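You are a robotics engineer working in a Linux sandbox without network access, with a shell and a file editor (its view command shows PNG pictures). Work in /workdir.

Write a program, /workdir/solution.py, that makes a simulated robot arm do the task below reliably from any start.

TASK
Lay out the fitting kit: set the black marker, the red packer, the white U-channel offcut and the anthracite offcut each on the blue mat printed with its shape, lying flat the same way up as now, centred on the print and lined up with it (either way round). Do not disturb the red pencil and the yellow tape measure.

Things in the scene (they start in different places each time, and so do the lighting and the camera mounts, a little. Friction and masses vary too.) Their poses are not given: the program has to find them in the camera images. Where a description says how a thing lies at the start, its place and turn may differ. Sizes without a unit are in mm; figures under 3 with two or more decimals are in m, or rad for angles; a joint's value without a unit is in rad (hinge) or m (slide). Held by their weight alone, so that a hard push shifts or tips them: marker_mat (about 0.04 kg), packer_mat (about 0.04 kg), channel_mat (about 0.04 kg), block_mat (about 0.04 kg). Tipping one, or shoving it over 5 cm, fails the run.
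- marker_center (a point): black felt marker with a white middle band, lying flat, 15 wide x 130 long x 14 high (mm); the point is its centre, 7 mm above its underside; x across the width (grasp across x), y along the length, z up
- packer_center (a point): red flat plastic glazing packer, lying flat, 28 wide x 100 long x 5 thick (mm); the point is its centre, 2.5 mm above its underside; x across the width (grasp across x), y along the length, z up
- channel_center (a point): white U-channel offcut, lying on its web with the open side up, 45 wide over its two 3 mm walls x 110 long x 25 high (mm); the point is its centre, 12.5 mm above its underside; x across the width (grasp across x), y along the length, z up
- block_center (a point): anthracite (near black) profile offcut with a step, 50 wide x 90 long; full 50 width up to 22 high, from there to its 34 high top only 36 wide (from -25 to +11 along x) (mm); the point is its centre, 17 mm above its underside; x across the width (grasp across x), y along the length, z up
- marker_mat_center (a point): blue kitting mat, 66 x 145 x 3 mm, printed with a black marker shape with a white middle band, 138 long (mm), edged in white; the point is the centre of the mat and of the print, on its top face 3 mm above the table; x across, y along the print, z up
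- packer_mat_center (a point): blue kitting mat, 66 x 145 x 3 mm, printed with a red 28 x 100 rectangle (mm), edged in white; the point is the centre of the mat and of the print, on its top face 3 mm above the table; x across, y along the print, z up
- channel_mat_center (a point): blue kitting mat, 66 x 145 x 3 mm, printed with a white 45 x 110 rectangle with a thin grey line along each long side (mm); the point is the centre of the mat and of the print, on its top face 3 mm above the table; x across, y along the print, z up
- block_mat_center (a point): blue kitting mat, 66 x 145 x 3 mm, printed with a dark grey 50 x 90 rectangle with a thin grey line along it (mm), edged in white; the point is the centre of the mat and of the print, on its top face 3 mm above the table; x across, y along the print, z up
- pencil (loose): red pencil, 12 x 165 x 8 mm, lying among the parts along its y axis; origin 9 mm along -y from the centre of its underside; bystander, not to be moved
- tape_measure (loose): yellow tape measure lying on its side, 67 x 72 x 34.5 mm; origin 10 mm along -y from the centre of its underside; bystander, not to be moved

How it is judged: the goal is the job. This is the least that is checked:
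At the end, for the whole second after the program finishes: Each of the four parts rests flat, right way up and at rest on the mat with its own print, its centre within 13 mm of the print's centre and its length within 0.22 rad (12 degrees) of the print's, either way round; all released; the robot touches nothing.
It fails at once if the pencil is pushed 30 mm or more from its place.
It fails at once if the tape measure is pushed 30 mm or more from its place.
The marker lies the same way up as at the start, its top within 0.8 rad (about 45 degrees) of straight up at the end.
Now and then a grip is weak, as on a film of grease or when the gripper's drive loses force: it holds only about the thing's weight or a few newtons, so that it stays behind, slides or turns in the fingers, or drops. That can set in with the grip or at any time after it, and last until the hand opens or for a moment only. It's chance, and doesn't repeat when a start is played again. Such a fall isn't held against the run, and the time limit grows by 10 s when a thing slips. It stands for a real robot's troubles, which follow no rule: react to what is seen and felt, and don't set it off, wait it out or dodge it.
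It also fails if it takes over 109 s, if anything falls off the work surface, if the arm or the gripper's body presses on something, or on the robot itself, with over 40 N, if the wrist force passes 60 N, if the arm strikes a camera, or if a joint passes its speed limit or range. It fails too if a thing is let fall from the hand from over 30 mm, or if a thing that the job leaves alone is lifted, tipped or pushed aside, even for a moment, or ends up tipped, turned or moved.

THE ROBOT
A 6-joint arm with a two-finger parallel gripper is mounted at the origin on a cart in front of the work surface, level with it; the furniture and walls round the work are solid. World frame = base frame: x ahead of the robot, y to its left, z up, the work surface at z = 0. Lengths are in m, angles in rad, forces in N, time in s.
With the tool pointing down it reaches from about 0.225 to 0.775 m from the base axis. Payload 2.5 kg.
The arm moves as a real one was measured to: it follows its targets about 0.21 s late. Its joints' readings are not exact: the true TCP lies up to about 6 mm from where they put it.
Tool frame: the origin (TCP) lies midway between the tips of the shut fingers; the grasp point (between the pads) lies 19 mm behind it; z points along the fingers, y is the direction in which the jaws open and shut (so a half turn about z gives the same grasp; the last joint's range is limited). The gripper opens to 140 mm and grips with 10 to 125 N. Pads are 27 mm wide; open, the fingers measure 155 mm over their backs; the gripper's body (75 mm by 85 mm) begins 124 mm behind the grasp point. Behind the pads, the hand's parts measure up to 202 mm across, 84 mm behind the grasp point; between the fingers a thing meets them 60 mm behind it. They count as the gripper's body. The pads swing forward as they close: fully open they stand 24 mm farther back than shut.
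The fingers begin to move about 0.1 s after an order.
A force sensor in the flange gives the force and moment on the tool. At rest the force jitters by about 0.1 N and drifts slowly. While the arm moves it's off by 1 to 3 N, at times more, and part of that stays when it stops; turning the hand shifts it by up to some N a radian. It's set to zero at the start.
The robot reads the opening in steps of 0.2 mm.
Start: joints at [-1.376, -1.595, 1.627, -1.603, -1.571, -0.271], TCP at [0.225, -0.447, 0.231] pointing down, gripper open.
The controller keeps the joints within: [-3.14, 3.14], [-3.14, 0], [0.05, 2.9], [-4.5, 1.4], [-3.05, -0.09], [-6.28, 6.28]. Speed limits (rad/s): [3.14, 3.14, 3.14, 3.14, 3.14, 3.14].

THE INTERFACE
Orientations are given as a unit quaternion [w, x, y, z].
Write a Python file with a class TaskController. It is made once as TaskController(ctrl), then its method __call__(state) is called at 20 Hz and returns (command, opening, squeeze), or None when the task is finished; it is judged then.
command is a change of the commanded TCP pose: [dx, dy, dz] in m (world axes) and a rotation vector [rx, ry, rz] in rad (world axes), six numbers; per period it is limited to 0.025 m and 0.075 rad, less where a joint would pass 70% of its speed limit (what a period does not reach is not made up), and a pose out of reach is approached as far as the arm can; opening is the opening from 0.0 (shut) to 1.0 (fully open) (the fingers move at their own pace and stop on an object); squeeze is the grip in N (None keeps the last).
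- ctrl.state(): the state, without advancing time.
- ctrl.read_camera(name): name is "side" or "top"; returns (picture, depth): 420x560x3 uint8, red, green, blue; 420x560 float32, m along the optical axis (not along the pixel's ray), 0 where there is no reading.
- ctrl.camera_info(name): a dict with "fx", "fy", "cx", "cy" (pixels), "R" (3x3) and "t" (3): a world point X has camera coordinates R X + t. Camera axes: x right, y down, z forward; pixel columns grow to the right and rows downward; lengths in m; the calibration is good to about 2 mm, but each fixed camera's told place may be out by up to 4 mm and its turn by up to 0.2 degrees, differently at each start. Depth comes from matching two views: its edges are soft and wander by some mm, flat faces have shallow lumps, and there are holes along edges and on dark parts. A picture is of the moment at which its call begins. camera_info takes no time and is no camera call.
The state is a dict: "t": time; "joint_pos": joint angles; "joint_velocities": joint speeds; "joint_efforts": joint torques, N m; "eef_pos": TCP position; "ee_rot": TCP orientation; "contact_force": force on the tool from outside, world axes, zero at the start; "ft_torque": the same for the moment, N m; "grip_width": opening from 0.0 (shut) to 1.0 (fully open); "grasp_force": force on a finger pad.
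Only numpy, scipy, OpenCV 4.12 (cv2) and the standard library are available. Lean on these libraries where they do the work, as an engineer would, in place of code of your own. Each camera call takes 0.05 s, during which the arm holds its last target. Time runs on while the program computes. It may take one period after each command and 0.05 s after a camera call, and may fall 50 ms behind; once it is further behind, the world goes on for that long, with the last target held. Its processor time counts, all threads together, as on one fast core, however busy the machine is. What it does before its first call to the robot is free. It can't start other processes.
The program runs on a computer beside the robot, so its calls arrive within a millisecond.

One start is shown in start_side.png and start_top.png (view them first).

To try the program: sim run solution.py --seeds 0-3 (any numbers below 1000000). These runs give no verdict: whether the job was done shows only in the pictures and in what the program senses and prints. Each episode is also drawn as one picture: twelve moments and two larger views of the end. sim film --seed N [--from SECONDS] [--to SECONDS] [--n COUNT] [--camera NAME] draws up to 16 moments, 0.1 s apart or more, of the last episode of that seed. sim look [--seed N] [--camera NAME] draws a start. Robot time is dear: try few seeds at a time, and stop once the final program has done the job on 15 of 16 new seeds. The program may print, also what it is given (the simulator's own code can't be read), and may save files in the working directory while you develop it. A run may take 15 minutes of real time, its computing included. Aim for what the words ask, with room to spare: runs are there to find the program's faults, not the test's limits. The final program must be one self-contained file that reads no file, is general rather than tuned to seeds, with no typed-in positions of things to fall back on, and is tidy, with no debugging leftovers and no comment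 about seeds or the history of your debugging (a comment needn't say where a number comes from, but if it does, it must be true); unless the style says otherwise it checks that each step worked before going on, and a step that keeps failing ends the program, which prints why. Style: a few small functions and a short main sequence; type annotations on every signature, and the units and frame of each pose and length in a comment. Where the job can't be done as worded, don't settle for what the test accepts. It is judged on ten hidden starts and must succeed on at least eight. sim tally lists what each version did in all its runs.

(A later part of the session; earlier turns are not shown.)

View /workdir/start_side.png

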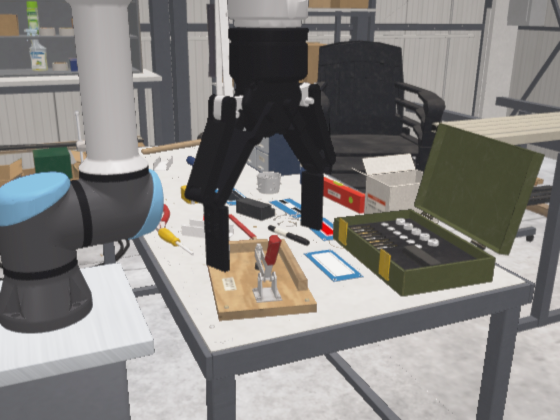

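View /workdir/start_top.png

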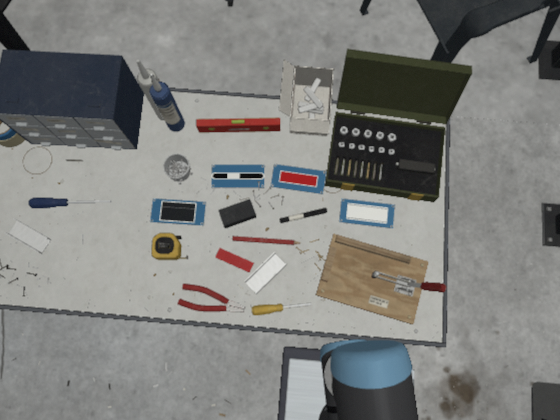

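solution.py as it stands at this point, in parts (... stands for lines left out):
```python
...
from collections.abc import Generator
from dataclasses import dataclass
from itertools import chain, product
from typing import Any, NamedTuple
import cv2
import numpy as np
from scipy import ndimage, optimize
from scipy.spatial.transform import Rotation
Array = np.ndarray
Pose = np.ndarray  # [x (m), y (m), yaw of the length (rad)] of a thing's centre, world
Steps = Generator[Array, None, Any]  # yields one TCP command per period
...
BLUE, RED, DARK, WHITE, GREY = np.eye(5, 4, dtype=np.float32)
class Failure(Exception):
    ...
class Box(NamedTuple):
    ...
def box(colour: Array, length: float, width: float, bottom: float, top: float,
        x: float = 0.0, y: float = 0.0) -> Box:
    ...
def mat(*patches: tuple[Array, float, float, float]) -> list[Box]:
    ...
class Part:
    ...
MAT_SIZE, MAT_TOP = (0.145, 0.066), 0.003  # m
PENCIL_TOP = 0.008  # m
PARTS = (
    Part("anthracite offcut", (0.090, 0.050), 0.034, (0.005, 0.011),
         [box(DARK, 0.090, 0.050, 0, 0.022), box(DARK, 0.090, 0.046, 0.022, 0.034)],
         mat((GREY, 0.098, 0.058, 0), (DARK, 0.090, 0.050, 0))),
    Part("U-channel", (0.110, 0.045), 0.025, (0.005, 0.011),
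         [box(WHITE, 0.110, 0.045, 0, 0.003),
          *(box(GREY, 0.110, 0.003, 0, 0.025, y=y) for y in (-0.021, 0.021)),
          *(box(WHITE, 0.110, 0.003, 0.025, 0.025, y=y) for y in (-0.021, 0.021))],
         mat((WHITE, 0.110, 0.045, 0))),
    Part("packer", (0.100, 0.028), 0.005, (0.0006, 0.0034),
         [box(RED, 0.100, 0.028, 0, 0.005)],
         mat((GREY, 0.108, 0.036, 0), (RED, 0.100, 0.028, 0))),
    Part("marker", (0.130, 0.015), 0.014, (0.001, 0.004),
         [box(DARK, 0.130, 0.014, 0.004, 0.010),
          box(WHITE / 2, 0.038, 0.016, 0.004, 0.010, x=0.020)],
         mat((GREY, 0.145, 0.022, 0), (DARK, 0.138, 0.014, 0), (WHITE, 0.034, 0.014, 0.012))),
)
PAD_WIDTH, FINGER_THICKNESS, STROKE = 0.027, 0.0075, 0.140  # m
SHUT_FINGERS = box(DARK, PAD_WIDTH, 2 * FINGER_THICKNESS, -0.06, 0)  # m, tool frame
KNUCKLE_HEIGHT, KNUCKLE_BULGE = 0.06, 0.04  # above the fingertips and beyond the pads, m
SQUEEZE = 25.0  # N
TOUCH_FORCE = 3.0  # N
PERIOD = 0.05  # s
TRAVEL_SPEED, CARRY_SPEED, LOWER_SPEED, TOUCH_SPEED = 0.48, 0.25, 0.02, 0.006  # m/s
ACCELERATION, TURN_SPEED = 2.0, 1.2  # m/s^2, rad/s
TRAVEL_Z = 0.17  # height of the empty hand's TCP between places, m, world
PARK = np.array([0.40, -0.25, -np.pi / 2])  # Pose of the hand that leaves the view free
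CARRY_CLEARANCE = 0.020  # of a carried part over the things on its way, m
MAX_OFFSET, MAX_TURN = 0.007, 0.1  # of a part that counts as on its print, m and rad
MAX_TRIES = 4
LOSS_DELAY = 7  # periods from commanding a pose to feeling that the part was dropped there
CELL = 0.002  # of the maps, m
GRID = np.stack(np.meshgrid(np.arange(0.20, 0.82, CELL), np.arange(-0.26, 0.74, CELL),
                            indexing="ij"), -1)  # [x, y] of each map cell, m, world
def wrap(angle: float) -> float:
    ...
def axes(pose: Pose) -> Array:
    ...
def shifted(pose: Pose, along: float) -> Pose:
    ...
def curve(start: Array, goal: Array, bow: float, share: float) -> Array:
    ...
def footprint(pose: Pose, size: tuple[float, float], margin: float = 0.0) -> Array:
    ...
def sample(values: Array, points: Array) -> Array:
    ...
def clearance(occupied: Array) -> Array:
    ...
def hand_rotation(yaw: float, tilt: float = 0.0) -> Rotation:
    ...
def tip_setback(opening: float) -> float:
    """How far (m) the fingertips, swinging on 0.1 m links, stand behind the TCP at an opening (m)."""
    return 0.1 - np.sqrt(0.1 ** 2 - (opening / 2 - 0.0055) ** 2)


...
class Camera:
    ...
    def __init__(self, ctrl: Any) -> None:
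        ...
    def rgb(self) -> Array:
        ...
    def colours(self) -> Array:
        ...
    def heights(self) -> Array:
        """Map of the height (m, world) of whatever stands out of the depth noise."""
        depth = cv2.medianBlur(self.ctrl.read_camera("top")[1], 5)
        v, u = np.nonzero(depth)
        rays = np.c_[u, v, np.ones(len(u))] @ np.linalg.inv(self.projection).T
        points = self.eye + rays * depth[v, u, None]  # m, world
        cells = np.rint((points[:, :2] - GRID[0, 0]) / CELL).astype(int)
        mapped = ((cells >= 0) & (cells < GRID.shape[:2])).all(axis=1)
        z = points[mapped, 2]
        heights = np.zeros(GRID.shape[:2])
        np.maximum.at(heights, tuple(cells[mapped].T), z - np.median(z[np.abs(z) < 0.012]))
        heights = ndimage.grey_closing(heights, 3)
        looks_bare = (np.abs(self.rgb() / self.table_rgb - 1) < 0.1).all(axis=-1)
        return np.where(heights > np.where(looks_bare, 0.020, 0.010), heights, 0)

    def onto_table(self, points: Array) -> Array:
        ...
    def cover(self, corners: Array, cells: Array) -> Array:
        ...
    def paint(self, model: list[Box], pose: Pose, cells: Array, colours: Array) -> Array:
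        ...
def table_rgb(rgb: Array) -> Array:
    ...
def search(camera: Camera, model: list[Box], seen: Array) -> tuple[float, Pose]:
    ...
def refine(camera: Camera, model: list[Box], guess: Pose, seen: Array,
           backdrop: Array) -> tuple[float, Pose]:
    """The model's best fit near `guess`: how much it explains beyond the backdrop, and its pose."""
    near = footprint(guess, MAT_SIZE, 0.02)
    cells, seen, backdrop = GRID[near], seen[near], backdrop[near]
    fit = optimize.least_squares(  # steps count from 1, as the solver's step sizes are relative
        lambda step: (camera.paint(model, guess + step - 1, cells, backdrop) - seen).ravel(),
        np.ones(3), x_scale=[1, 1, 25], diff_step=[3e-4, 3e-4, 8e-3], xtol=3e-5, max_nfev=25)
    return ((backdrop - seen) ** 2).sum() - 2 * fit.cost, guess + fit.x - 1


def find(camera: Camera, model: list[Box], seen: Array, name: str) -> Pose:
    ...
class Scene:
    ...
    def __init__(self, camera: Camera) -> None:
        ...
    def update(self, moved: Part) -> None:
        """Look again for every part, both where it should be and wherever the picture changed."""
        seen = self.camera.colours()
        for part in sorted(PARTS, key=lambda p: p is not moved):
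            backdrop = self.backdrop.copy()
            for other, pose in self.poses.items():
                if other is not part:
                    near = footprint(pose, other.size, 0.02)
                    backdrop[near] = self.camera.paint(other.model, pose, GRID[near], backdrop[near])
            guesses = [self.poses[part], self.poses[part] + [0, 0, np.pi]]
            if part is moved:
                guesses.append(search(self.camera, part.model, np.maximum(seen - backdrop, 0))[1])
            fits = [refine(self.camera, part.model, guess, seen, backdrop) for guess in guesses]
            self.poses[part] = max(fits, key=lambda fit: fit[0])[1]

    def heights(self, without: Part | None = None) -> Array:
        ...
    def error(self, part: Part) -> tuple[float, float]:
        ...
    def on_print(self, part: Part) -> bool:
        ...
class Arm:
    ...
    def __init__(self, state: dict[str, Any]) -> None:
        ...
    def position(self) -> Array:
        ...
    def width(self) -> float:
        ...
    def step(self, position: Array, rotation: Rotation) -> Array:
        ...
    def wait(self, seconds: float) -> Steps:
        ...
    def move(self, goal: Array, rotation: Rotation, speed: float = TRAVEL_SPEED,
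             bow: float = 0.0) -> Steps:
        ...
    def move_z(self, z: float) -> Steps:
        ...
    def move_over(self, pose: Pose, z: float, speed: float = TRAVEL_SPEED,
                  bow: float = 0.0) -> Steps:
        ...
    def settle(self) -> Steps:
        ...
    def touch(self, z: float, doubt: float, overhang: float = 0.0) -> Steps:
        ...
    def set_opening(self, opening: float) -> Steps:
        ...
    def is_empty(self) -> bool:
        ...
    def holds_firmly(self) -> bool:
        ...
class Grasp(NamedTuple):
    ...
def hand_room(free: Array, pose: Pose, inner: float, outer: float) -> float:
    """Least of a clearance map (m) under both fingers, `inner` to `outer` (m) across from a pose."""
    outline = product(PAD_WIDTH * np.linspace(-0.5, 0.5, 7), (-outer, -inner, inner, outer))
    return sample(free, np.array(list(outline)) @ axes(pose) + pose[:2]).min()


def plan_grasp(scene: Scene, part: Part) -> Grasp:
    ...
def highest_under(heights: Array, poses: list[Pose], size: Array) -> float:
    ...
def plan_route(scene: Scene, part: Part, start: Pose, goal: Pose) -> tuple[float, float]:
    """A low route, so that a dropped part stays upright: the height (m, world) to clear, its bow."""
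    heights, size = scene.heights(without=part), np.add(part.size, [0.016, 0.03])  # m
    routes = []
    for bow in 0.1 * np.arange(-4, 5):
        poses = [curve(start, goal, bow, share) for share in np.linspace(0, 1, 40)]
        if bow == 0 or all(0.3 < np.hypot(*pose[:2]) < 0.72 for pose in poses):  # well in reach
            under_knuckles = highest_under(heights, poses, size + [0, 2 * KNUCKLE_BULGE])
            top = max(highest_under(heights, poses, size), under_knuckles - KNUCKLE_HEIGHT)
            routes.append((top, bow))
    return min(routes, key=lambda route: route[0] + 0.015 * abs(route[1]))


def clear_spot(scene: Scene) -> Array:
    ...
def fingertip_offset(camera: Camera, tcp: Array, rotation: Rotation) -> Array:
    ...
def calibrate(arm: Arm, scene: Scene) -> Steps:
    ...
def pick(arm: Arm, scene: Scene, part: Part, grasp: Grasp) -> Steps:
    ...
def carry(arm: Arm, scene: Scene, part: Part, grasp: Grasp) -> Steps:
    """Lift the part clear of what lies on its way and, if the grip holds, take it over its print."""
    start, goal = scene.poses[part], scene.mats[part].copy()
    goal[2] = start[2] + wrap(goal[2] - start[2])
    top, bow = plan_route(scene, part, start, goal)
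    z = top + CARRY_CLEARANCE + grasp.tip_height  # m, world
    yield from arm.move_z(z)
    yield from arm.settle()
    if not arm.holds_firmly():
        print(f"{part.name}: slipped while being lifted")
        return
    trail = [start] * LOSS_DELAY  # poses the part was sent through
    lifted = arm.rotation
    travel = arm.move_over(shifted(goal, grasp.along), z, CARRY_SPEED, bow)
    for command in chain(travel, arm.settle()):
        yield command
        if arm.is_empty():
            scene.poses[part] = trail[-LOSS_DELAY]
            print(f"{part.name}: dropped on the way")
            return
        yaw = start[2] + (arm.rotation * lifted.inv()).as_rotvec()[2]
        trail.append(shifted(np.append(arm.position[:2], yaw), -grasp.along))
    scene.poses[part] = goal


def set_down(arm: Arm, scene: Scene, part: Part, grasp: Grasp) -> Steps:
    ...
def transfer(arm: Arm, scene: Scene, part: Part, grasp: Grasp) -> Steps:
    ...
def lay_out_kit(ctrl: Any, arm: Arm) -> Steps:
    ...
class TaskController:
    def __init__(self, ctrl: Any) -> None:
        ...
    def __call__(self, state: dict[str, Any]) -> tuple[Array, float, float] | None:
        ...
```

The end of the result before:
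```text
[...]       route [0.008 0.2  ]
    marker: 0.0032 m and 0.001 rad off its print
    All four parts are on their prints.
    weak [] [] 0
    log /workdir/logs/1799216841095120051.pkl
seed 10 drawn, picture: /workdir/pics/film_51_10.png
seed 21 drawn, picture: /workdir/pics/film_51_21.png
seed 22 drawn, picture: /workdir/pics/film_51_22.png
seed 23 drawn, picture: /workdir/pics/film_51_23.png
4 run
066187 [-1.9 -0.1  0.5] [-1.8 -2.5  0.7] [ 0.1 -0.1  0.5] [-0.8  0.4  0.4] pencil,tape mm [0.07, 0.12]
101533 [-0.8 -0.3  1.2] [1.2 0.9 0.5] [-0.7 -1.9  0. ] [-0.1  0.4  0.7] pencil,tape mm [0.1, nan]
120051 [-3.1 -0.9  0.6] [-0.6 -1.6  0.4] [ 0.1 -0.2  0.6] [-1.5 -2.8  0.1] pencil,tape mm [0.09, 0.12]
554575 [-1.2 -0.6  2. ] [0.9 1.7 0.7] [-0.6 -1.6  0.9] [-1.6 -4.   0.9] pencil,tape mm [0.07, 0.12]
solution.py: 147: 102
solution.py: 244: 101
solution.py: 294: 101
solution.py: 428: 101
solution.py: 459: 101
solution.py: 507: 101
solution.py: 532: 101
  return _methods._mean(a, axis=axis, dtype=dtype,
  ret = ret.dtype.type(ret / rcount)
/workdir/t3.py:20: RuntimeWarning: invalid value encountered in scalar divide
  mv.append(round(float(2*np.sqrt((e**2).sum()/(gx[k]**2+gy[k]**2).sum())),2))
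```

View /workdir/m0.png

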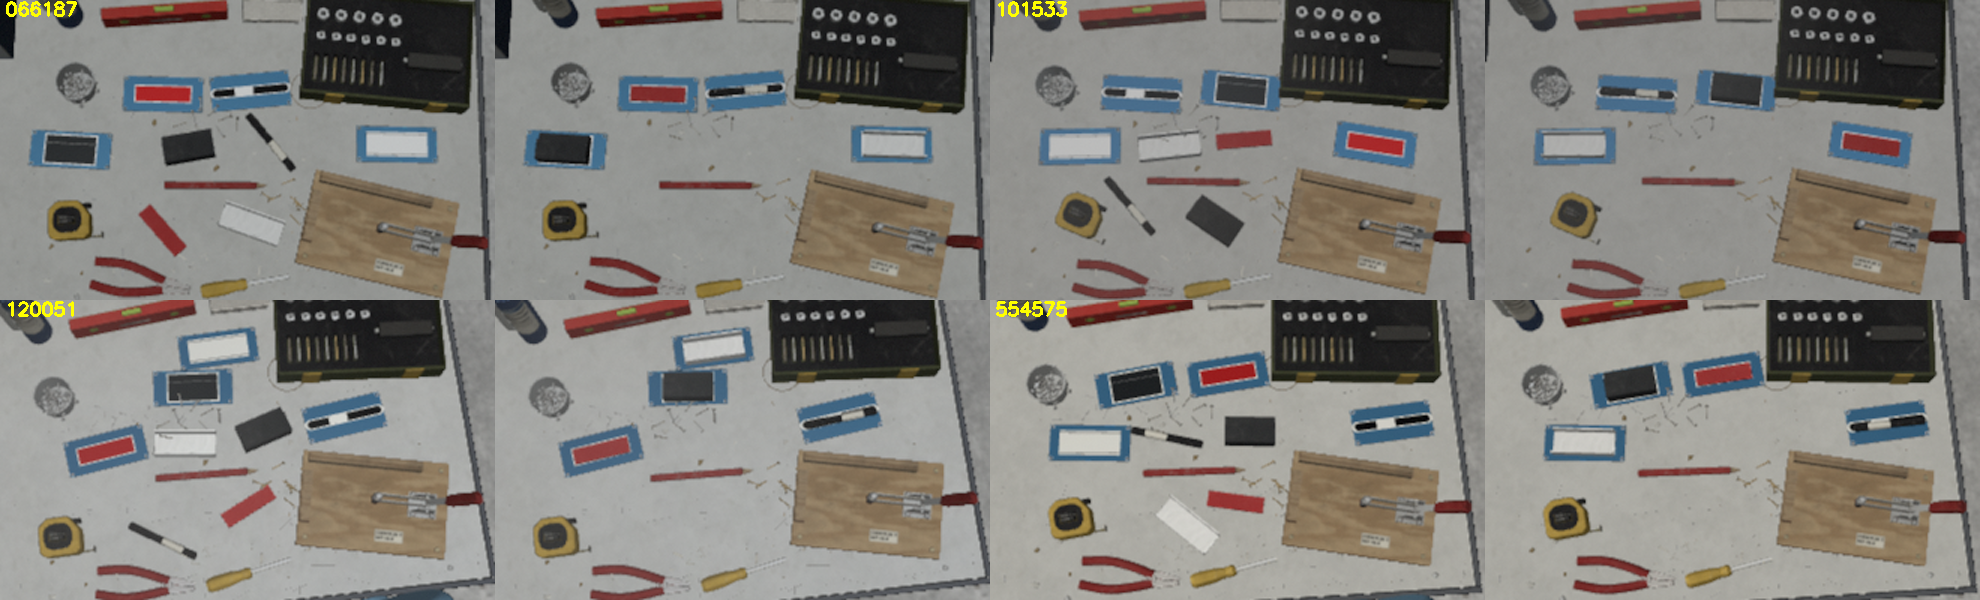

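```bash
cd /workdir; python3 - <<'E'
s=open('solution.py').read()
def rep(a,b):
    global s
    assert s.count(a)==1,a
    s=s.replace(a,b)
rep('''        depth = cv2.medianBlur(self.ctrl.read_camera("top")[1], 5)
''','''        depth = self.ctrl.read_camera("top")[1]
        _, nearest_reading = ndimage.distance_transform_edt(depth == 0, return_indices=True)
        depth = cv2.medianBlur(depth[tuple(nearest_reading)], 5)
''')
rep("How far (m) the fingertips, swinging on 0.1 m links, stand behind the TCP at an opening (m).","How far (m) the fingertips, on their 0.1 m links, are behind the TCP at an opening (m).")
rep("The model's best fit near `guess`: how much it explains beyond the backdrop, and its pose.","The model's best fit near `guess`: its gain over the backdrop alone, and its pose.")
rep("A low route, so that a dropped part stays upright: the height (m, world) to clear, its bow.","A low route, to keep any fall short: the height (m, world) to clear and the curve's bow.")
rep("Least of a clearance map (m) under both fingers, `inner` to `outer` (m) across from a pose.","Least clearance (m) of both fingers, which span `inner` to `outer` (m) across a pose.")
rep("Lift the part clear of what lies on its way and, if the grip holds, take it over its print.","Lift the part clear of its route and, if the grip holds, take it over its print.")
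rep("A color","A color") if 0 else None
rep("""                    backdrop[near] = self.camera.paint(other.model, pose, GRID[near], backdrop[near])""","""                    backdrop[near] = self.camera.paint(other.model, pose, GRID[near],
                                                       backdrop[near])""")
rep("Look again for every part, both where it should be and wherever the picture changed.","Look again: for every part where it should be, for the moved one everywhere.")
open('solution.py','w').write(s)
E
awk 'length>100{print FNR": "$0}' solution.py; for k in 0 12 24; do OMP_NUM_THREADS=1 python3 t1.py $k | sed 's/.*room//'; done; cat solution.py | sed -n '1,100p;320,600p'
```

```text
246:         matches.append((1 + least / (template ** 2).sum(), np.append(grid[i + half, j + half], yaw)))
510:     """Grip the part, first feeling for the floor if it is thin; returns whether the grip is good."""
 [(9.0, 0), (6.0, 0), (9.0, 0), (9.0, 0)] far [0.639 0.175] spot [0.51 0.21] [0.04]
 [(9.0, 0), (9.0, 0), (9.0, 0), (9.0, 0)] far [0.635 0.183] spot [0.52 0.2 ] [0.04]
 [(8.1, 0), (9.0, 0), (6.5, 0), (9.0, 0)] far [0.627 0.343] spot [0.47 0.14] [0.04]
 [(9.0, 0), (9.0, 0), (9.0, 0), (9.0, 0)] far [0.626 0.174] spot [0.55 0.22] [0.04]
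 [(9.0, 0), (9.0, 0), (9.0, 20), (9.0, 0)] far [0.682 0.213] spot [0.57 0.24] [0.04]
 [(9.0, 0), (8.0, 0), (9.0, 0), (9.0, 0)] far [0.628 0.175] spot [0.42 0.27] [0.04]
 [(9.0, 0), (9.0, 0), (9.0, 0), (9.0, 0)] far [0.622 0.17 ] spot [0.51 0.24] [0.04]
 [(9.0, 0), (9.0, 0), (9.0, 0), (9.0, 0)] far [0.63  0.183] spot [0.5  0.21] [0.04]
 [(9.0, 0), (9.0, 0), (9.0, 0), (9.0, 0)] far [0.613 0.326] spot [0.4  0.27] [0.04]
 [(9.0, 0), (9.0, 0), (9.0, 0), (9.0, 0)] far [0.641 0.188] spot [0.51 0.21] [0.04]
 [(9.0, 0), (9.0, 0), (9.0, 0), (9.0, 0)] far [0.627 0.174] spot [0.46 0.17] [0.041]
 [(9.0, 0), (9.0, 30), (9.0, 0), (9.0, 0)] far [0.69  0.203] spot [0.41 0.26] [0.04]
 [(9.0, 0), (9.0, 0), (9.0, 0), (9.0, 0)] far [0.631 0.174] spot [0.55 0.22] [0.039]
 [(9.0, 0), (9.0, 0), (9.0, 0), (9.0, 0)] far [0.635 0.162] spot [0.54 0.29] [0.04]
 [(9.0, 0), (9.0, 0), (9.0, 0), (9.0, 0)] far [0.63  0.174] spot [0.48 0.14] [0.041]
 [(9.0, 0), (9.0, 0), (9.0, 0), (9.0, 0)] far [0.623 0.186] spot [0.51 0.21] [0.04]
 [(5.0, 0), (9.0, 0), (9.0, 0), (9.0, 0)] far [0.619 0.177] spot [0.44 0.14] [0.039]
 [(9.0, 0), (9.0, 0), (9.0, 0), (9.0, 0)] far [0.631 0.172] spot [0.46 0.15] [0.041]
 [(9.0, 0), (9.0, 0), (9.0, 0), (9.0, 0)] far [0.637 0.172] spot [0.49 0.16] [0.04]
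 [(9.0, 0), (9.0, 0), (9.0, 0), (9.0, 0)] far [0.627 0.186] spot [0.55 0.21] [0.039]
 [(8.2, 0), (9.0, 0), (9.0, 0), (9.0, 0)] far [0.628 0.192] spot [0.46 0.13] [0.04]
 [(9.0, 0), (9.0, 0), (9.0, 0), (9.0, 0)] far [0.639 0.192] spot [0.5  0.24] [0.04]
 [(9.0, 0), (9.0, 0), (9.0, 0), (9.0, 0)] far [0.636 0.202] spot [0.54 0.26] [0.04]
 [(9.0, 0), (9.0, 0), (9.0, 0), (9.0, 0)] far [0.63  0.335] spot [0.45 0.13] [0.04]
 [(9.0, 0), (9.0, 0), (9.0, 0), (9.0, 0)] far [0.63  0.177] spot [0.55 0.22] [0.04]
 [(9.0, 0), (9.0, 0), (9.0, 0), (9.0, 0)] far [0.634 0.166] spot [0.4  0.29] [0.04]
 [(9.0, 0), (9.0, 0), (9.0, 0), (9.0, 0)] far [0.636 0.165] spot [0.46 0.16] [0.04]
 [(9.0, 0), (7.8, 0), (9.0, 0), (9.0, 0)] far [0.622 0.328] spot [0.49 0.15] [0.04]
 [(9.0, 0), (9.0, 0), (9.0, 0), (9.0, 0)] far [0.626 0.332] spot [0.44 0.17] [0.041]
 [(9.0, 0), (9.0, 0), (9.0, 0), (9.0, 0)] far [0.662 0.231] spot [0.45 0.26] [0.039]
 [(9.0, 0), (9.0, 0), (9.0, 0), (9.0, 0)] far [0.629 0.176] spot [0.51 0.2 ] [0.039]
 [(9.0, 0), (9.0, 0), (9.0, 0), (9.0, 0)] far [0.627 0.178] spot [0.5  0.23] [0.041]
 [(9.0, 0), (9.0, 0), (9.0, 0), (9.0, 0)] far [0.634 0.168] spot [0.52 0.23] [0.044]
 [(9.0, 0), (9.0, 0), (9.0, 0), (9.0, 0)] far [0.619 0.175] spot [0.47 0.37] [0.04]
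 [(9.0, 0), (9.0, 0), (9.0, 0), (9.0, 0)] far [0.629 0.181] spot [0.55 0.23] [0.037]
 [(9.0, 0), (9.0, 0), (9.0, 0), (9.0, 0)] far [0.622 0.183] spot [0.4  0.28] [0.041]
"""Lay out the fitting kit: set each of four parts on the mat printed with its shape.

Box models of the parts and mats are fitted to the top camera's picture. The hand is
calibrated against that camera and the table. Then the parts are moved one at a time, with a
fresh look after each, and a part that is not on its print is picked up again.

Lengths are in m, angles in rad, forces in N and times in s. "World" is the base frame as the
top camera sees it; "arm" is the base frame as the joints report it, a few mm away.
"""
from collections.abc import Generator
from dataclasses import dataclass
from itertools import chain, product
from typing import Any, NamedTuple

import cv2
import numpy as np
from scipy import ndimage, optimize
from scipy.spatial.transform import Rotation

Array = np.ndarray
Pose = np.ndarray  # [x (m), y (m), yaw of the length (rad)] of a thing's centre, world
Steps = Generator[Array, None, Any]  # yields one TCP command per period

# A colour is its shares of blue, red, dark and white; the bare table has none of them,
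# and neither have the prints' white edges, which are too thin to look white.
BLUE, RED, DARK, WHITE, GREY = np.eye(5, 4, dtype=np.float32)


class Failure(Exception):
    """A step that cannot be done; the message says why."""


class Box(NamedTuple):
    colour: Array
    corners: Array  # 8 x 3, m, thing's frame: x along, y across, z up from its underside


def box(colour: Array, length: float, width: float, bottom: float, top: float,
        x: float = 0.0, y: float = 0.0) -> Box:
    """A box centred on (x, y); m, thing's frame."""
    spans = (x - length / 2, x + length / 2), (y - width / 2, y + width / 2), (bottom, top)
    return Box(colour, np.array(list(product(*spans))))


def mat(*patches: tuple[Array, float, float, float]) -> list[Box]:
    """A mat printed with patches of (colour, length, width, centre x); m, mat's frame."""
    return [box(colour, length, width, MAT_TOP, MAT_TOP, x)
            for colour, length, width, x in ((BLUE, *MAT_SIZE, 0.0), *patches)]


@dataclass(frozen=True, eq=False)
class Part:
    name: str
    size: tuple[float, float]  # length and width, m
    height: float  # m
    tip_heights: tuple[float, ...]  # allowed for the fingertips above the part's underside, m
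    model: list[Box]  # in painting order
    mat_model: list[Box]


MAT_SIZE, MAT_TOP = (0.145, 0.066), 0.003  # m
PENCIL_TOP = 0.008  # m
PARTS = (
    Part("anthracite offcut", (0.090, 0.050), 0.034, (0.005, 0.011),
         [box(DARK, 0.090, 0.050, 0, 0.022), box(DARK, 0.090, 0.046, 0.022, 0.034)],
         mat((GREY, 0.098, 0.058, 0), (DARK, 0.090, 0.050, 0))),
    Part("U-channel", (0.110, 0.045), 0.025, (0.005, 0.011),
         [box(WHITE, 0.110, 0.045, 0, 0.003),
          *(box(GREY, 0.110, 0.003, 0, 0.025, y=y) for y in (-0.021, 0.021)),
          *(box(WHITE, 0.110, 0.003, 0.025, 0.025, y=y) for y in (-0.021, 0.021))],
         mat((WHITE, 0.110, 0.045, 0))),
    Part("packer", (0.100, 0.028), 0.005, (0.0006, 0.0034),
         [box(RED, 0.100, 0.028, 0, 0.005)],
         mat((GREY, 0.108, 0.036, 0), (RED, 0.100, 0.028, 0))),
    Part("marker", (0.130, 0.015), 0.014, (0.001, 0.004),
         [box(DARK, 0.130, 0.014, 0.004, 0.010),
          box(WHITE / 2, 0.038, 0.016, 0.004, 0.010, x=0.020)],
         mat((GREY, 0.145, 0.022, 0), (DARK, 0.138, 0.014, 0), (WHITE, 0.034, 0.014, 0.012))),
)

PAD_WIDTH, FINGER_THICKNESS, STROKE = 0.027, 0.0075, 0.140  # m
SHUT_FINGERS = box(DARK, PAD_WIDTH, 2 * FINGER_THICKNESS, -0.06, 0)  # m, tool frame
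KNUCKLE_HEIGHT, KNUCKLE_BULGE = 0.06, 0.04  # above the fingertips and beyond the pads, m
SQUEEZE = 25.0  # N
TOUCH_FORCE = 3.0  # N
PERIOD = 0.05  # s
TRAVEL_SPEED, CARRY_SPEED, LOWER_SPEED, TOUCH_SPEED = 0.48, 0.25, 0.02, 0.006  # m/s
ACCELERATION, TURN_SPEED = 2.0, 1.2  # m/s^2, rad/s
TRAVEL_Z = 0.17  # height of the empty hand's TCP between places, m, world
PARK = np.array([0.40, -0.25, -np.pi / 2])  # Pose of the hand that leaves the view free
CARRY_CLEARANCE = 0.020  # of a carried part over the things on its way, m
MAX_OFFSET, MAX_TURN = 0.007, 0.1  # of a part that counts as on its print, m and rad
MAX_TRIES = 4
LOSS_DELAY = 7  # periods from commanding a pose to feeling that the part was dropped there

CELL = 0.002  # of the maps, m
GRID = np.stack(np.meshgrid(np.arange(0.20, 0.82, CELL), np.arange(-0.26, 0.74, CELL),
                            indexing="ij"), -1)  # [x, y] of each map cell, m, world



class Arm:
    """Motion steps. Positions are the TCP's, in m, world, unless they are marked "arm"."""

    def __init__(self, state: dict[str, Any]) -> None:
        self.state = state
        self.target = np.array(state["eef_pos"])  # commanded position, m, arm
        self.rotation = Rotation.from_quat(np.roll(state["ee_rot"], -1))  # commanded, world
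        self.offset = np.zeros(3)  # world minus arm, m
        self.opening = 0.0  # commanded, m

    @property
    def position(self) -> Array:
        """Commanded position; m, world."""
        return self.target + self.offset

    @property
    def width(self) -> float:
        """Measured opening, m."""
        return self.state["grip_width"] * STROKE

    def step(self, position: Array, rotation: Rotation) -> Array:
        """The command that sets the target to this position (m) and rotation; world."""
        command = np.r_[position - self.position, (rotation * self.rotation.inv()).as_rotvec()]
        self.target, self.rotation = position - self.offset, rotation
        return command

    def wait(self, seconds: float) -> Steps:
        for _ in range(round(seconds / PERIOD)):
            yield np.zeros(6)

    def move(self, goal: Array, rotation: Rotation, speed: float = TRAVEL_SPEED,
             bow: float = 0.0) -> Steps:
        """Ease along a `curve` to `goal` (m, world) at up to about `speed` (m/s)."""
        start, start_rotation = self.position, self.rotation
        turn = (rotation * start_rotation.inv()).as_rotvec()
        distance = np.linalg.norm(goal - start) * np.hypot(1, 2 * bow)
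        duration = max(1.5 * distance / speed, 1.5 * np.linalg.norm(turn) / TURN_SPEED,
                       np.sqrt(6 * distance / ACCELERATION))
        for u in np.linspace(0, 1, int(duration / PERIOD) + 2)[1:]:
            share = u * u * (3 - 2 * u)
            yield self.step(curve(start, goal, bow, share),
                            Rotation.from_rotvec(share * turn) * start_rotation)

    def move_z(self, z: float) -> Steps:
        """Go straight up or down to height `z` (m, world)."""
        yield from self.move(np.append(self.position[:2], z), self.rotation, CARRY_SPEED)

    def move_over(self, pose: Pose, z: float, speed: float = TRAVEL_SPEED,
                  bow: float = 0.0) -> Steps:
        """Line up with a pose, by the shorter turn, at height `z` (m, world)."""
        yaw = self.rotation.as_euler("ZYX")[0]
        rotation = hand_rotation(yaw + wrap(pose[2] - yaw))
        yield from self.move(np.append(pose[:2], z), rotation, speed, bow)

    def settle(self) -> Steps:
        """Wait for the arm to reach its target, making up any motion the controller cut short."""
        for _ in range(3):
            for _ in range(16):
                if np.linalg.norm(self.state["eef_pos"] - self.target) < 0.0004:
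                    return
                yield from self.wait(PERIOD)
            goal, rotation = self.position, self.rotation
            self.target = np.array(self.state["eef_pos"])
            self.rotation = Rotation.from_quat(np.roll(self.state["ee_rot"], -1))
            yield from self.move(goal, rotation)
        raise Failure("the arm does not reach its target")

    def touch(self, z: float, doubt: float, overhang: float = 0.0) -> Steps:
        """Go down until a contact is felt, and return the TCP's height there (m, world).

        It is expected within `doubt` (m) of height `z` (m, world), or up to `overhang` (m) sooner.
        """
        yield from self.move_z(min(self.position[2], z + doubt + overhang))
        yield from self.settle()
        free_force = self.state["contact_force"][2]
        while self.state["contact_force"][2] - free_force < TOUCH_FORCE:
            if self.position[2] < z - 0.025:
                raise Failure("no surface is felt under the hand")
            speed = LOWER_SPEED if self.position[2] > z + doubt else TOUCH_SPEED
            yield self.step(self.position - [0, 0, speed * PERIOD], self.rotation)
        contact = self.state["eef_pos"][2] + self.offset[2]
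        for relief in (0.0012, 0.0002):  # m; the first cancels the motion still on its way
            yield self.step(np.append(self.position[:2], contact + relief), self.rotation)
        return contact

    def set_opening(self, opening: float) -> Steps:
        """Bring the fingers gently to an opening (m) and give them time to get there."""
        for self.opening in np.linspace(self.width, opening, 7)[1:]:
            yield from self.wait(PERIOD)
        yield from self.wait(0.15)

    def is_empty(self) -> bool:
        """Whether the fingers have shut on nothing."""
        return self.width < 0.004

    def holds_firmly(self) -> bool:
        return not self.is_empty() and self.state["grasp_force"] > SQUEEZE / 3


# ---------------------------------------------------------------- task steps

class Grasp(NamedTuple):
    room: float  # between the fingers and the nearest thing, m
    along: float  # from the part's centre along its length, m
    opening: float  # m
    tip_height: float  # of the fingertips above the part's underside, m
    floor: float  # height of what the part lies on, m, world


def hand_room(free: Array, pose: Pose, inner: float, outer: float) -> float:
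    """Least clearance (m) of both fingers, which span `inner` to `outer` (m) across a pose."""
    outline = product(PAD_WIDTH * np.linspace(-0.5, 0.5, 7), (-outer, -inner, inner, outer))
    return sample(free, np.array(list(outline)) @ axes(pose) + pose[:2]).min()


def plan_grasp(scene: Scene, part: Part) -> Grasp:
    """A deep, central grasp with room for the fingers here and for the knuckles at the mat."""
    pose, heights, half_width = scene.poses[part], scene.heights(without=part), part.size[1] / 2
    floor = np.median(heights[footprint(pose, part.size)])  # m, world
    from_tall = clearance(heights > KNUCKLE_HEIGHT)
    merits = {}
    for tip_height in part.tip_heights:
        free = clearance(heights > floor + tip_height)
        for along, gap in product(np.linspace(-0.03, 0.03, 13), np.linspace(0.003, 0.009, 7)):  # m
            inner = half_width + gap
            room = min(gap, hand_room(free, shifted(pose, along), inner, inner + FINGER_THICKNESS))
            knuckle_room = hand_room(from_tall, shifted(scene.mats[part], along),
                                     half_width, half_width + KNUCKLE_BULGE)
            merits[Grasp(room, along, 2 * inner, tip_height, floor)] = (
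                np.tanh(room / 0.004) + 0.5 * np.tanh(knuckle_room / 0.004)
                - 15 * abs(along) - tip_height / part.height)
    return max(merits, key=merits.get)


def highest_under(heights: Array, poses: list[Pose], size: Array) -> float:
    """The highest thing (m, world) under a length x width (m) rectangle at any of the poses."""
    rectangle = np.array(list(product(np.linspace(-0.5, 0.5, 25), repeat=2))) * size
    return sample(heights, np.vstack([rectangle @ axes(p) + p[:2] for p in poses])).max()


def plan_route(scene: Scene, part: Part, start: Pose, goal: Pose) -> tuple[float, float]:
    """A low route, to keep any fall short: the height (m, world) to clear and the curve's bow."""
    heights, size = scene.heights(without=part), np.add(part.size, [0.016, 0.03])  # m
    routes = []
    for bow in 0.1 * np.arange(-4, 5):
        poses = [curve(start, goal, bow, share) for share in np.linspace(0, 1, 40)]
        if bow == 0 or all(0.3 < np.hypot(*pose[:2]) < 0.72 for pose in poses):  # well in reach
            under_knuckles = highest_under(heights, poses, size + [0, 2 * KNUCKLE_BULGE])
            top = max(highest_under(heights, poses, size), under_knuckles - KNUCKLE_HEIGHT)
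            routes.append((top, bow))
    return min(routes, key=lambda route: route[0] + 0.015 * abs(route[1]))


def clear_spot(scene: Scene) -> Array:
    """A point ([x, y, z], m, world) of bare table amid the parts and mats."""
    middle = np.mean([*scene.poses.values(), *scene.mats.values()], axis=0)[:2]
    free = clearance(scene.heights() > 0)
    merit = np.minimum(free, 0.04) - 0.05 * np.linalg.norm(GRID - middle, axis=-1)
    return np.append(GRID.reshape(-1, 2)[merit.argmax()], 0)


def fingertip_offset(camera: Camera, tcp: Array, rotation: Rotation) -> Array:
    """How far ([x, y]) the shut, tilted fingers are seen from where `tcp` puts them; m, world."""
    fingers = rotation.apply(SHUT_FINGERS.corners) + tcp
    tip_edge = camera.onto_table(rotation.apply([-PAD_WIDTH / 2, 0, 0]) + tcp)
    cells = GRID[np.linalg.norm(GRID - tip_edge, axis=-1) < 0.02]
    expected, dark = camera.cover(fingers, cells).ravel(), camera.colours() @ DARK
    shift, misfit, *_ = optimize.brute(
        lambda xy: np.mean((sample(dark, cells + xy) - expected) ** 2),
        [(-0.018, 0.018)] * 2, Ns=13, full_output=True)
    if misfit > 0.05:
        raise Failure("the fingertips are not seen where they should be")
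    return shift * (1 - tcp[2] / camera.eye[2])


def calibrate(arm: Arm, scene: Scene) -> Steps:
    """Measure the arm's offset at a clear spot: show the camera the fingertips, touch the table."""
    spot, eye = clear_spot(scene), scene.camera.eye  # m, world
    shown = spot + (eye - spot) * 0.06 / eye[2]  # m, world; on the line of sight to the spot
    yaw = np.arctan2(spot[1], spot[0]) - np.pi / 2  # tilts the hand out from under the forearm
    yield from arm.move(np.append(shown[:2], TRAVEL_Z), hand_rotation(yaw, -0.65))
    yield from arm.move(shown, arm.rotation)
    yield from arm.settle()
    arm.offset[:2] = fingertip_offset(scene.camera, arm.state["eef_pos"], arm.rotation)
    yield from arm.move(np.append(spot[:2], shown[2]), hand_rotation(yaw))
    arm.offset[2] = -(yield from arm.touch(0.0, 0.007))


def pick(arm: Arm, scene: Scene, part: Part, grasp: Grasp) -> Steps:
    """Grip the part, first feeling for the floor if it is thin; returns whether the grip is good."""
    yield from arm.move_z(TRAVEL_Z)
    arm.opening = grasp.opening
    yield from arm.move_over(shifted(scene.poses[part], grasp.along), TRAVEL_Z)
    yield from arm.settle()
    floor, setback = grasp.floor, tip_setback(grasp.opening)  # m
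    if grasp.tip_height < 0.003:
        floor = setback + (yield from arm.touch(floor - setback, 0.005))
    yield from arm.move_z(floor + grasp.tip_height - tip_setback(part.size[1]))
    yield from arm.settle()
    for _ in range(2):
        yield from arm.set_opening(part.size[1])
        arm.opening = 0.0
        yield from arm.wait(0.4)
        if not arm.holds_firmly():
            print(f"{part.name}: no firm grip")
        elif abs(arm.width - part.size[1]) > 0.007:
            print(f"{part.name}: {arm.width:.3f} m wide in the fingers, so it has tipped over")
        else:
            return True
        yield from arm.set_opening(grasp.opening)
    return False


def carry(arm: Arm, scene: Scene, part: Part, grasp: Grasp) -> Steps:
    """Lift the part clear of its route and, if the grip holds, take it over its print."""
    start, goal = scene.poses[part], scene.mats[part].copy()
    goal[2] = start[2] + wrap(goal[2] - start[2])
    top, bow = plan_route(scene, part, start, goal)
    z = top + CARRY_CLEARANCE + grasp.tip_height  # m, world
    yield from arm.move_z(z)
    yield from arm.settle()
    if not arm.holds_firmly():
        print(f"{part.name}: slipped while being lifted")
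        return
    trail = [start] * LOSS_DELAY  # poses the part was sent through
    lifted = arm.rotation
    travel = arm.move_over(shifted(goal, grasp.along), z, CARRY_SPEED, bow)
    for command in chain(travel, arm.settle()):
        yield command
        if arm.is_empty():
            scene.poses[part] = trail[-LOSS_DELAY]
            print(f"{part.name}: dropped on the way")
            return
        yaw = start[2] + (arm.rotation * lifted.inv()).as_rotvec()[2]
        trail.append(shifted(np.append(arm.position[:2], yaw), -grasp.along))
    scene.poses[part] = goal


def set_down(arm: Arm, scene: Scene, part: Part, grasp: Grasp) -> Steps:
    """Lower the part, which may have slid in the fingers, until it is felt to land; let go."""
    floor = np.median(scene.heights(without=part)[footprint(scene.poses[part], part.size)])
    yield from arm.touch(floor + grasp.tip_height - tip_setback(arm.width), 0.003, 0.02)
    if arm.is_empty():
        print(f"{part.name}: dropped while being lowered")
    else:
        yield from arm.set_opening(max(arm.width, part.size[1]) + 0.008)


def transfer(arm: Arm, scene: Scene, part: Part, grasp: Grasp) -> Steps:
    """One try at moving a part; returns whether it was set down rather than missed or dropped."""
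    if not (yield from pick(arm, scene, part, grasp)):
        return False
    yield from carry(arm, scene, part, grasp)
    if not arm.is_empty():
        yield from set_down(arm, scene, part, grasp)
    return not arm.is_empty()


def lay_out_kit(ctrl: Any, arm: Arm) -> Steps:
    """The main sequence."""
    scene = Scene(Camera(ctrl))
    yield from calibrate(arm, scene)
    tries, laid = dict.fromkeys(PARTS, 0), dict.fromkeys(PARTS, False)
    while waiting := [p for p in PARTS if not (laid[p] and scene.on_print(p))]:
        part, grasp = max(((p, plan_grasp(scene, p)) for p in waiting),
                          key=lambda option: min(option[1].room, 0.005))
        if grasp.room < 0.001:
            raise Failure(f"there is no room for the fingers beside the {part.name}")
        if tries[part] == MAX_TRIES:
            raise Failure(f"the {part.name} is not on its print after {MAX_TRIES} tries")
        tries[part] += 1
        laid[part] = yield from transfer(arm, scene, part, grasp)
        yield from arm.move_z(TRAVEL_Z)
        yield from arm.move_over(PARK, TRAVEL_Z)
        yield from arm.wait(0.1)
        scene.update(part)
        print("{}: {:.4f} m and {:.3f} rad off its print".format(part.name, *scene.error(part)))
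    print("All four parts are on their prints.")
```

```bash
cd /workdir; python3 - <<'E'
s=open('solution.py').read()
def rep(a,b):
    global s
    assert s.count(a)==1,a
    s=s.replace(a,b)
a=s.index("def carry(");b=s.index("def set_down(")
s=s[:a]+'''def held_pose(arm: Arm, grasp: Grasp, earlier: Pose) -> Pose:
    """Where the hand's target puts the held part, which is the same way round as `earlier`."""
    return shifted(np.append(arm.position[:2], earlier[2] + wrap(arm.yaw - earlier[2])),
                   -grasp.along)


def carry(arm: Arm, scene: Scene, part: Part, grasp: Grasp, sag: float = 0.0) -> Steps:
    """Take the part, which may hang `sag` (m) low, over its print unless the grip fails."""
    width, trail = arm.width, [held_pose(arm, grasp, scene.poses[part])] * SLIDE_DELAY
    goal = scene.mats[part].copy()
    goal[2] = trail[0][2] + wrap(goal[2] - trail[0][2])
    top, bow = plan_route(scene, part, trail[0], goal)
    z = max(arm.position[2], top + CARRY_CLEARANCE + sag + grasp.tip_height)  # m, world
    yield from arm.move_z(z)
    yield from arm.settle()
    if arm.is_empty() or (sag == 0 and not arm.holds_firmly()):
        print(f"{part.name}: {'dropped' if arm.is_empty() else 'grip too weak to carry it'}")
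        return
    travel = arm.move_over(shifted(goal, grasp.along), z, CARRY_SPEED, bow)
    for command in chain(travel, arm.settle()):
        yield command
        trail.append(held_pose(arm, grasp, trail[-1]))
        if arm.width < width - SLIDE_NARROWING:
            print(f"{part.name}: slid in the fingers")
            scene.poses[part] = trail[-SLIDE_DELAY]
            yield from carry(arm, scene, part, grasp, sag=part.height)
            return
    scene.poses[part] = goal


'''+s[b:]
rep("LOSS_DELAY = 7  # periods from commanding a pose to feeling that the part was dropped there","SLIDE_NARROWING = 0.00035  # of the grip, which shows that the part has slid down the pads, m\nSLIDE_DELAY = 6  # periods from commanding a pose to feeling that the part slid there")
rep('''        yaw = self.rotation.as_euler("ZYX")[0]
        rotation = hand_rotation(yaw + wrap(pose[2] - yaw))''','''        rotation = hand_rotation(self.yaw + wrap(pose[2] - self.yaw))''')
rep('''    @property
    def width(''','''    @property
    def yaw(self) -> float:
        """Commanded direction of the tool's x axis; rad, world."""
        return self.rotation.as_euler("ZYX")[0]

    @property
    def width(''')
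rep("tip_setback(arm.width), 0.003, 0.02)","tip_setback(arm.width), 0.003,\n                         overhang=max(0.02, part.height))")
rep("        matches.append((1 + least / (template ** 2).sum(), np.append(grid[i + half, j + half], yaw)))","        mismatch = 1 + least / (template ** 2).sum()\n        matches.append((mismatch, np.append(grid[i + half, j + half], yaw)))")
rep("Grip the part, first feeling for the floor if it is thin; returns whether the grip is good.","Grip the part, first feeling for the floor if it is thin; returns whether that worked.")
rep("""        for self.opening in np.linspace(self.width, opening, 7)[1:]:
""","""        for value in np.linspace(self.width, opening, 7)[1:]:
            self.opening = value
""")
open('solution.py','w').write(s)
E
cat > pairs.sh <<'E'
for s in "$@"; do p=$(sim film --seed $s --n 2 --camera top | sed 's/.*: //'); cp $p pair_$s.png; done
python3 - "$@" <<'P'
import cv2,sys,numpy as np
rows=[]
for s in sys.argv[1:]:
    im=cv2.imread(f'pair_{s}.png');w=im.shape[1]//2;a,b=im[100:360,110:500],im[100:360,w+110:w+500]
    r=cv2.resize(np.hstack([a,b,cv2.convertScaleAbs(cv2.absdiff(a,b),alpha=4)]),None,fx=1.5,fy=1.5,interpolation=cv2.INTER_CUBIC);cv2.putText(r,s,(5,20),0,.7,(0,255,255),2);rows.append(r)
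cv2.imwrite('m0.png',np.vstack(rows))
P
E
sim run solution.py --seeds 100-103; bash pairs.sh 100 101 102 103
```

View /workdir/m0.png

```text
seed 100: ran (64.41 s, 4.16 s of it while the program computed)
  peaks (forces smoothed over 0.04 s; joint_speed as a share of its limit): {'wrist_N': 15.51, 'joint_speed': 0.63}
  printed:
    anthracite offcut: 0.0023 m and 0.009 rad off its print
    U-channel: 0.0034 m and 0.011 rad off its print
    packer: 0.0001 m and 0.002 rad off its print
    marker: no firm grip
    marker: 0.0017 m and 0.008 rad off its print
    All four parts are on their prints.
seed 101: ran (67.48 s, 4.17 s of it while the program computed)
  peaks (forces smoothed over 0.04 s; joint_speed as a share of its limit): {'wrist_N': 13.84, 'joint_speed': 0.63}
  printed:
    anthracite offcut: no firm grip
    anthracite offcut: 0.0027 m and 0.003 rad off its print
    U-channel: 0.0009 m and 0.002 rad off its print
    packer: 0.0035 m and 0.018 rad off its print
    marker: 0.0014 m and 0.007 rad off its print
    All four parts are on their prints.
seed 102: ran (65.53 s, 4.13 s of it while the program computed)
  peaks (forces smoothed over 0.04 s; joint_speed as a share of its limit): {'wrist_N': 18.05, 'joint_speed': 0.53}
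  printed:
    anthracite offcut: 0.0028 m and 0.011 rad off its print
    U-channel: 0.0002 m and 0.011 rad off its print
    packer: 0.0055 m and 0.002 rad off its print
    marker: 0.0023 m and 0.008 rad off its print
    All four parts are on their prints.
seed 103: ran (67.87 s, 4.27 s of it while the program computed)
  peaks (forces smoothed over 0.04 s; joint_speed as a share of its limit): {'wrist_N': 14.34, 'joint_speed': 0.61}
  printed:
    anthracite offcut: 0.0027 m and 0.014 rad off its print
    U-channel: 0.0002 m and 0.001 rad off its print
    packer: 0.0011 m and 0.006 rad off its print
    marker: no firm grip
    marker: 0.0031 m and 0.002 rad off its print
    All four parts are on their prints.
seed 100 drawn, picture: /workdir/pics/film_55_100.png
seed 101 drawn, picture: /workdir/pics/film_55_101.png
seed 102 drawn, picture: /workdir/pics/film_55_102.png
seed 103 drawn, picture: /workdir/pics/film_55_103.png
4 run
```

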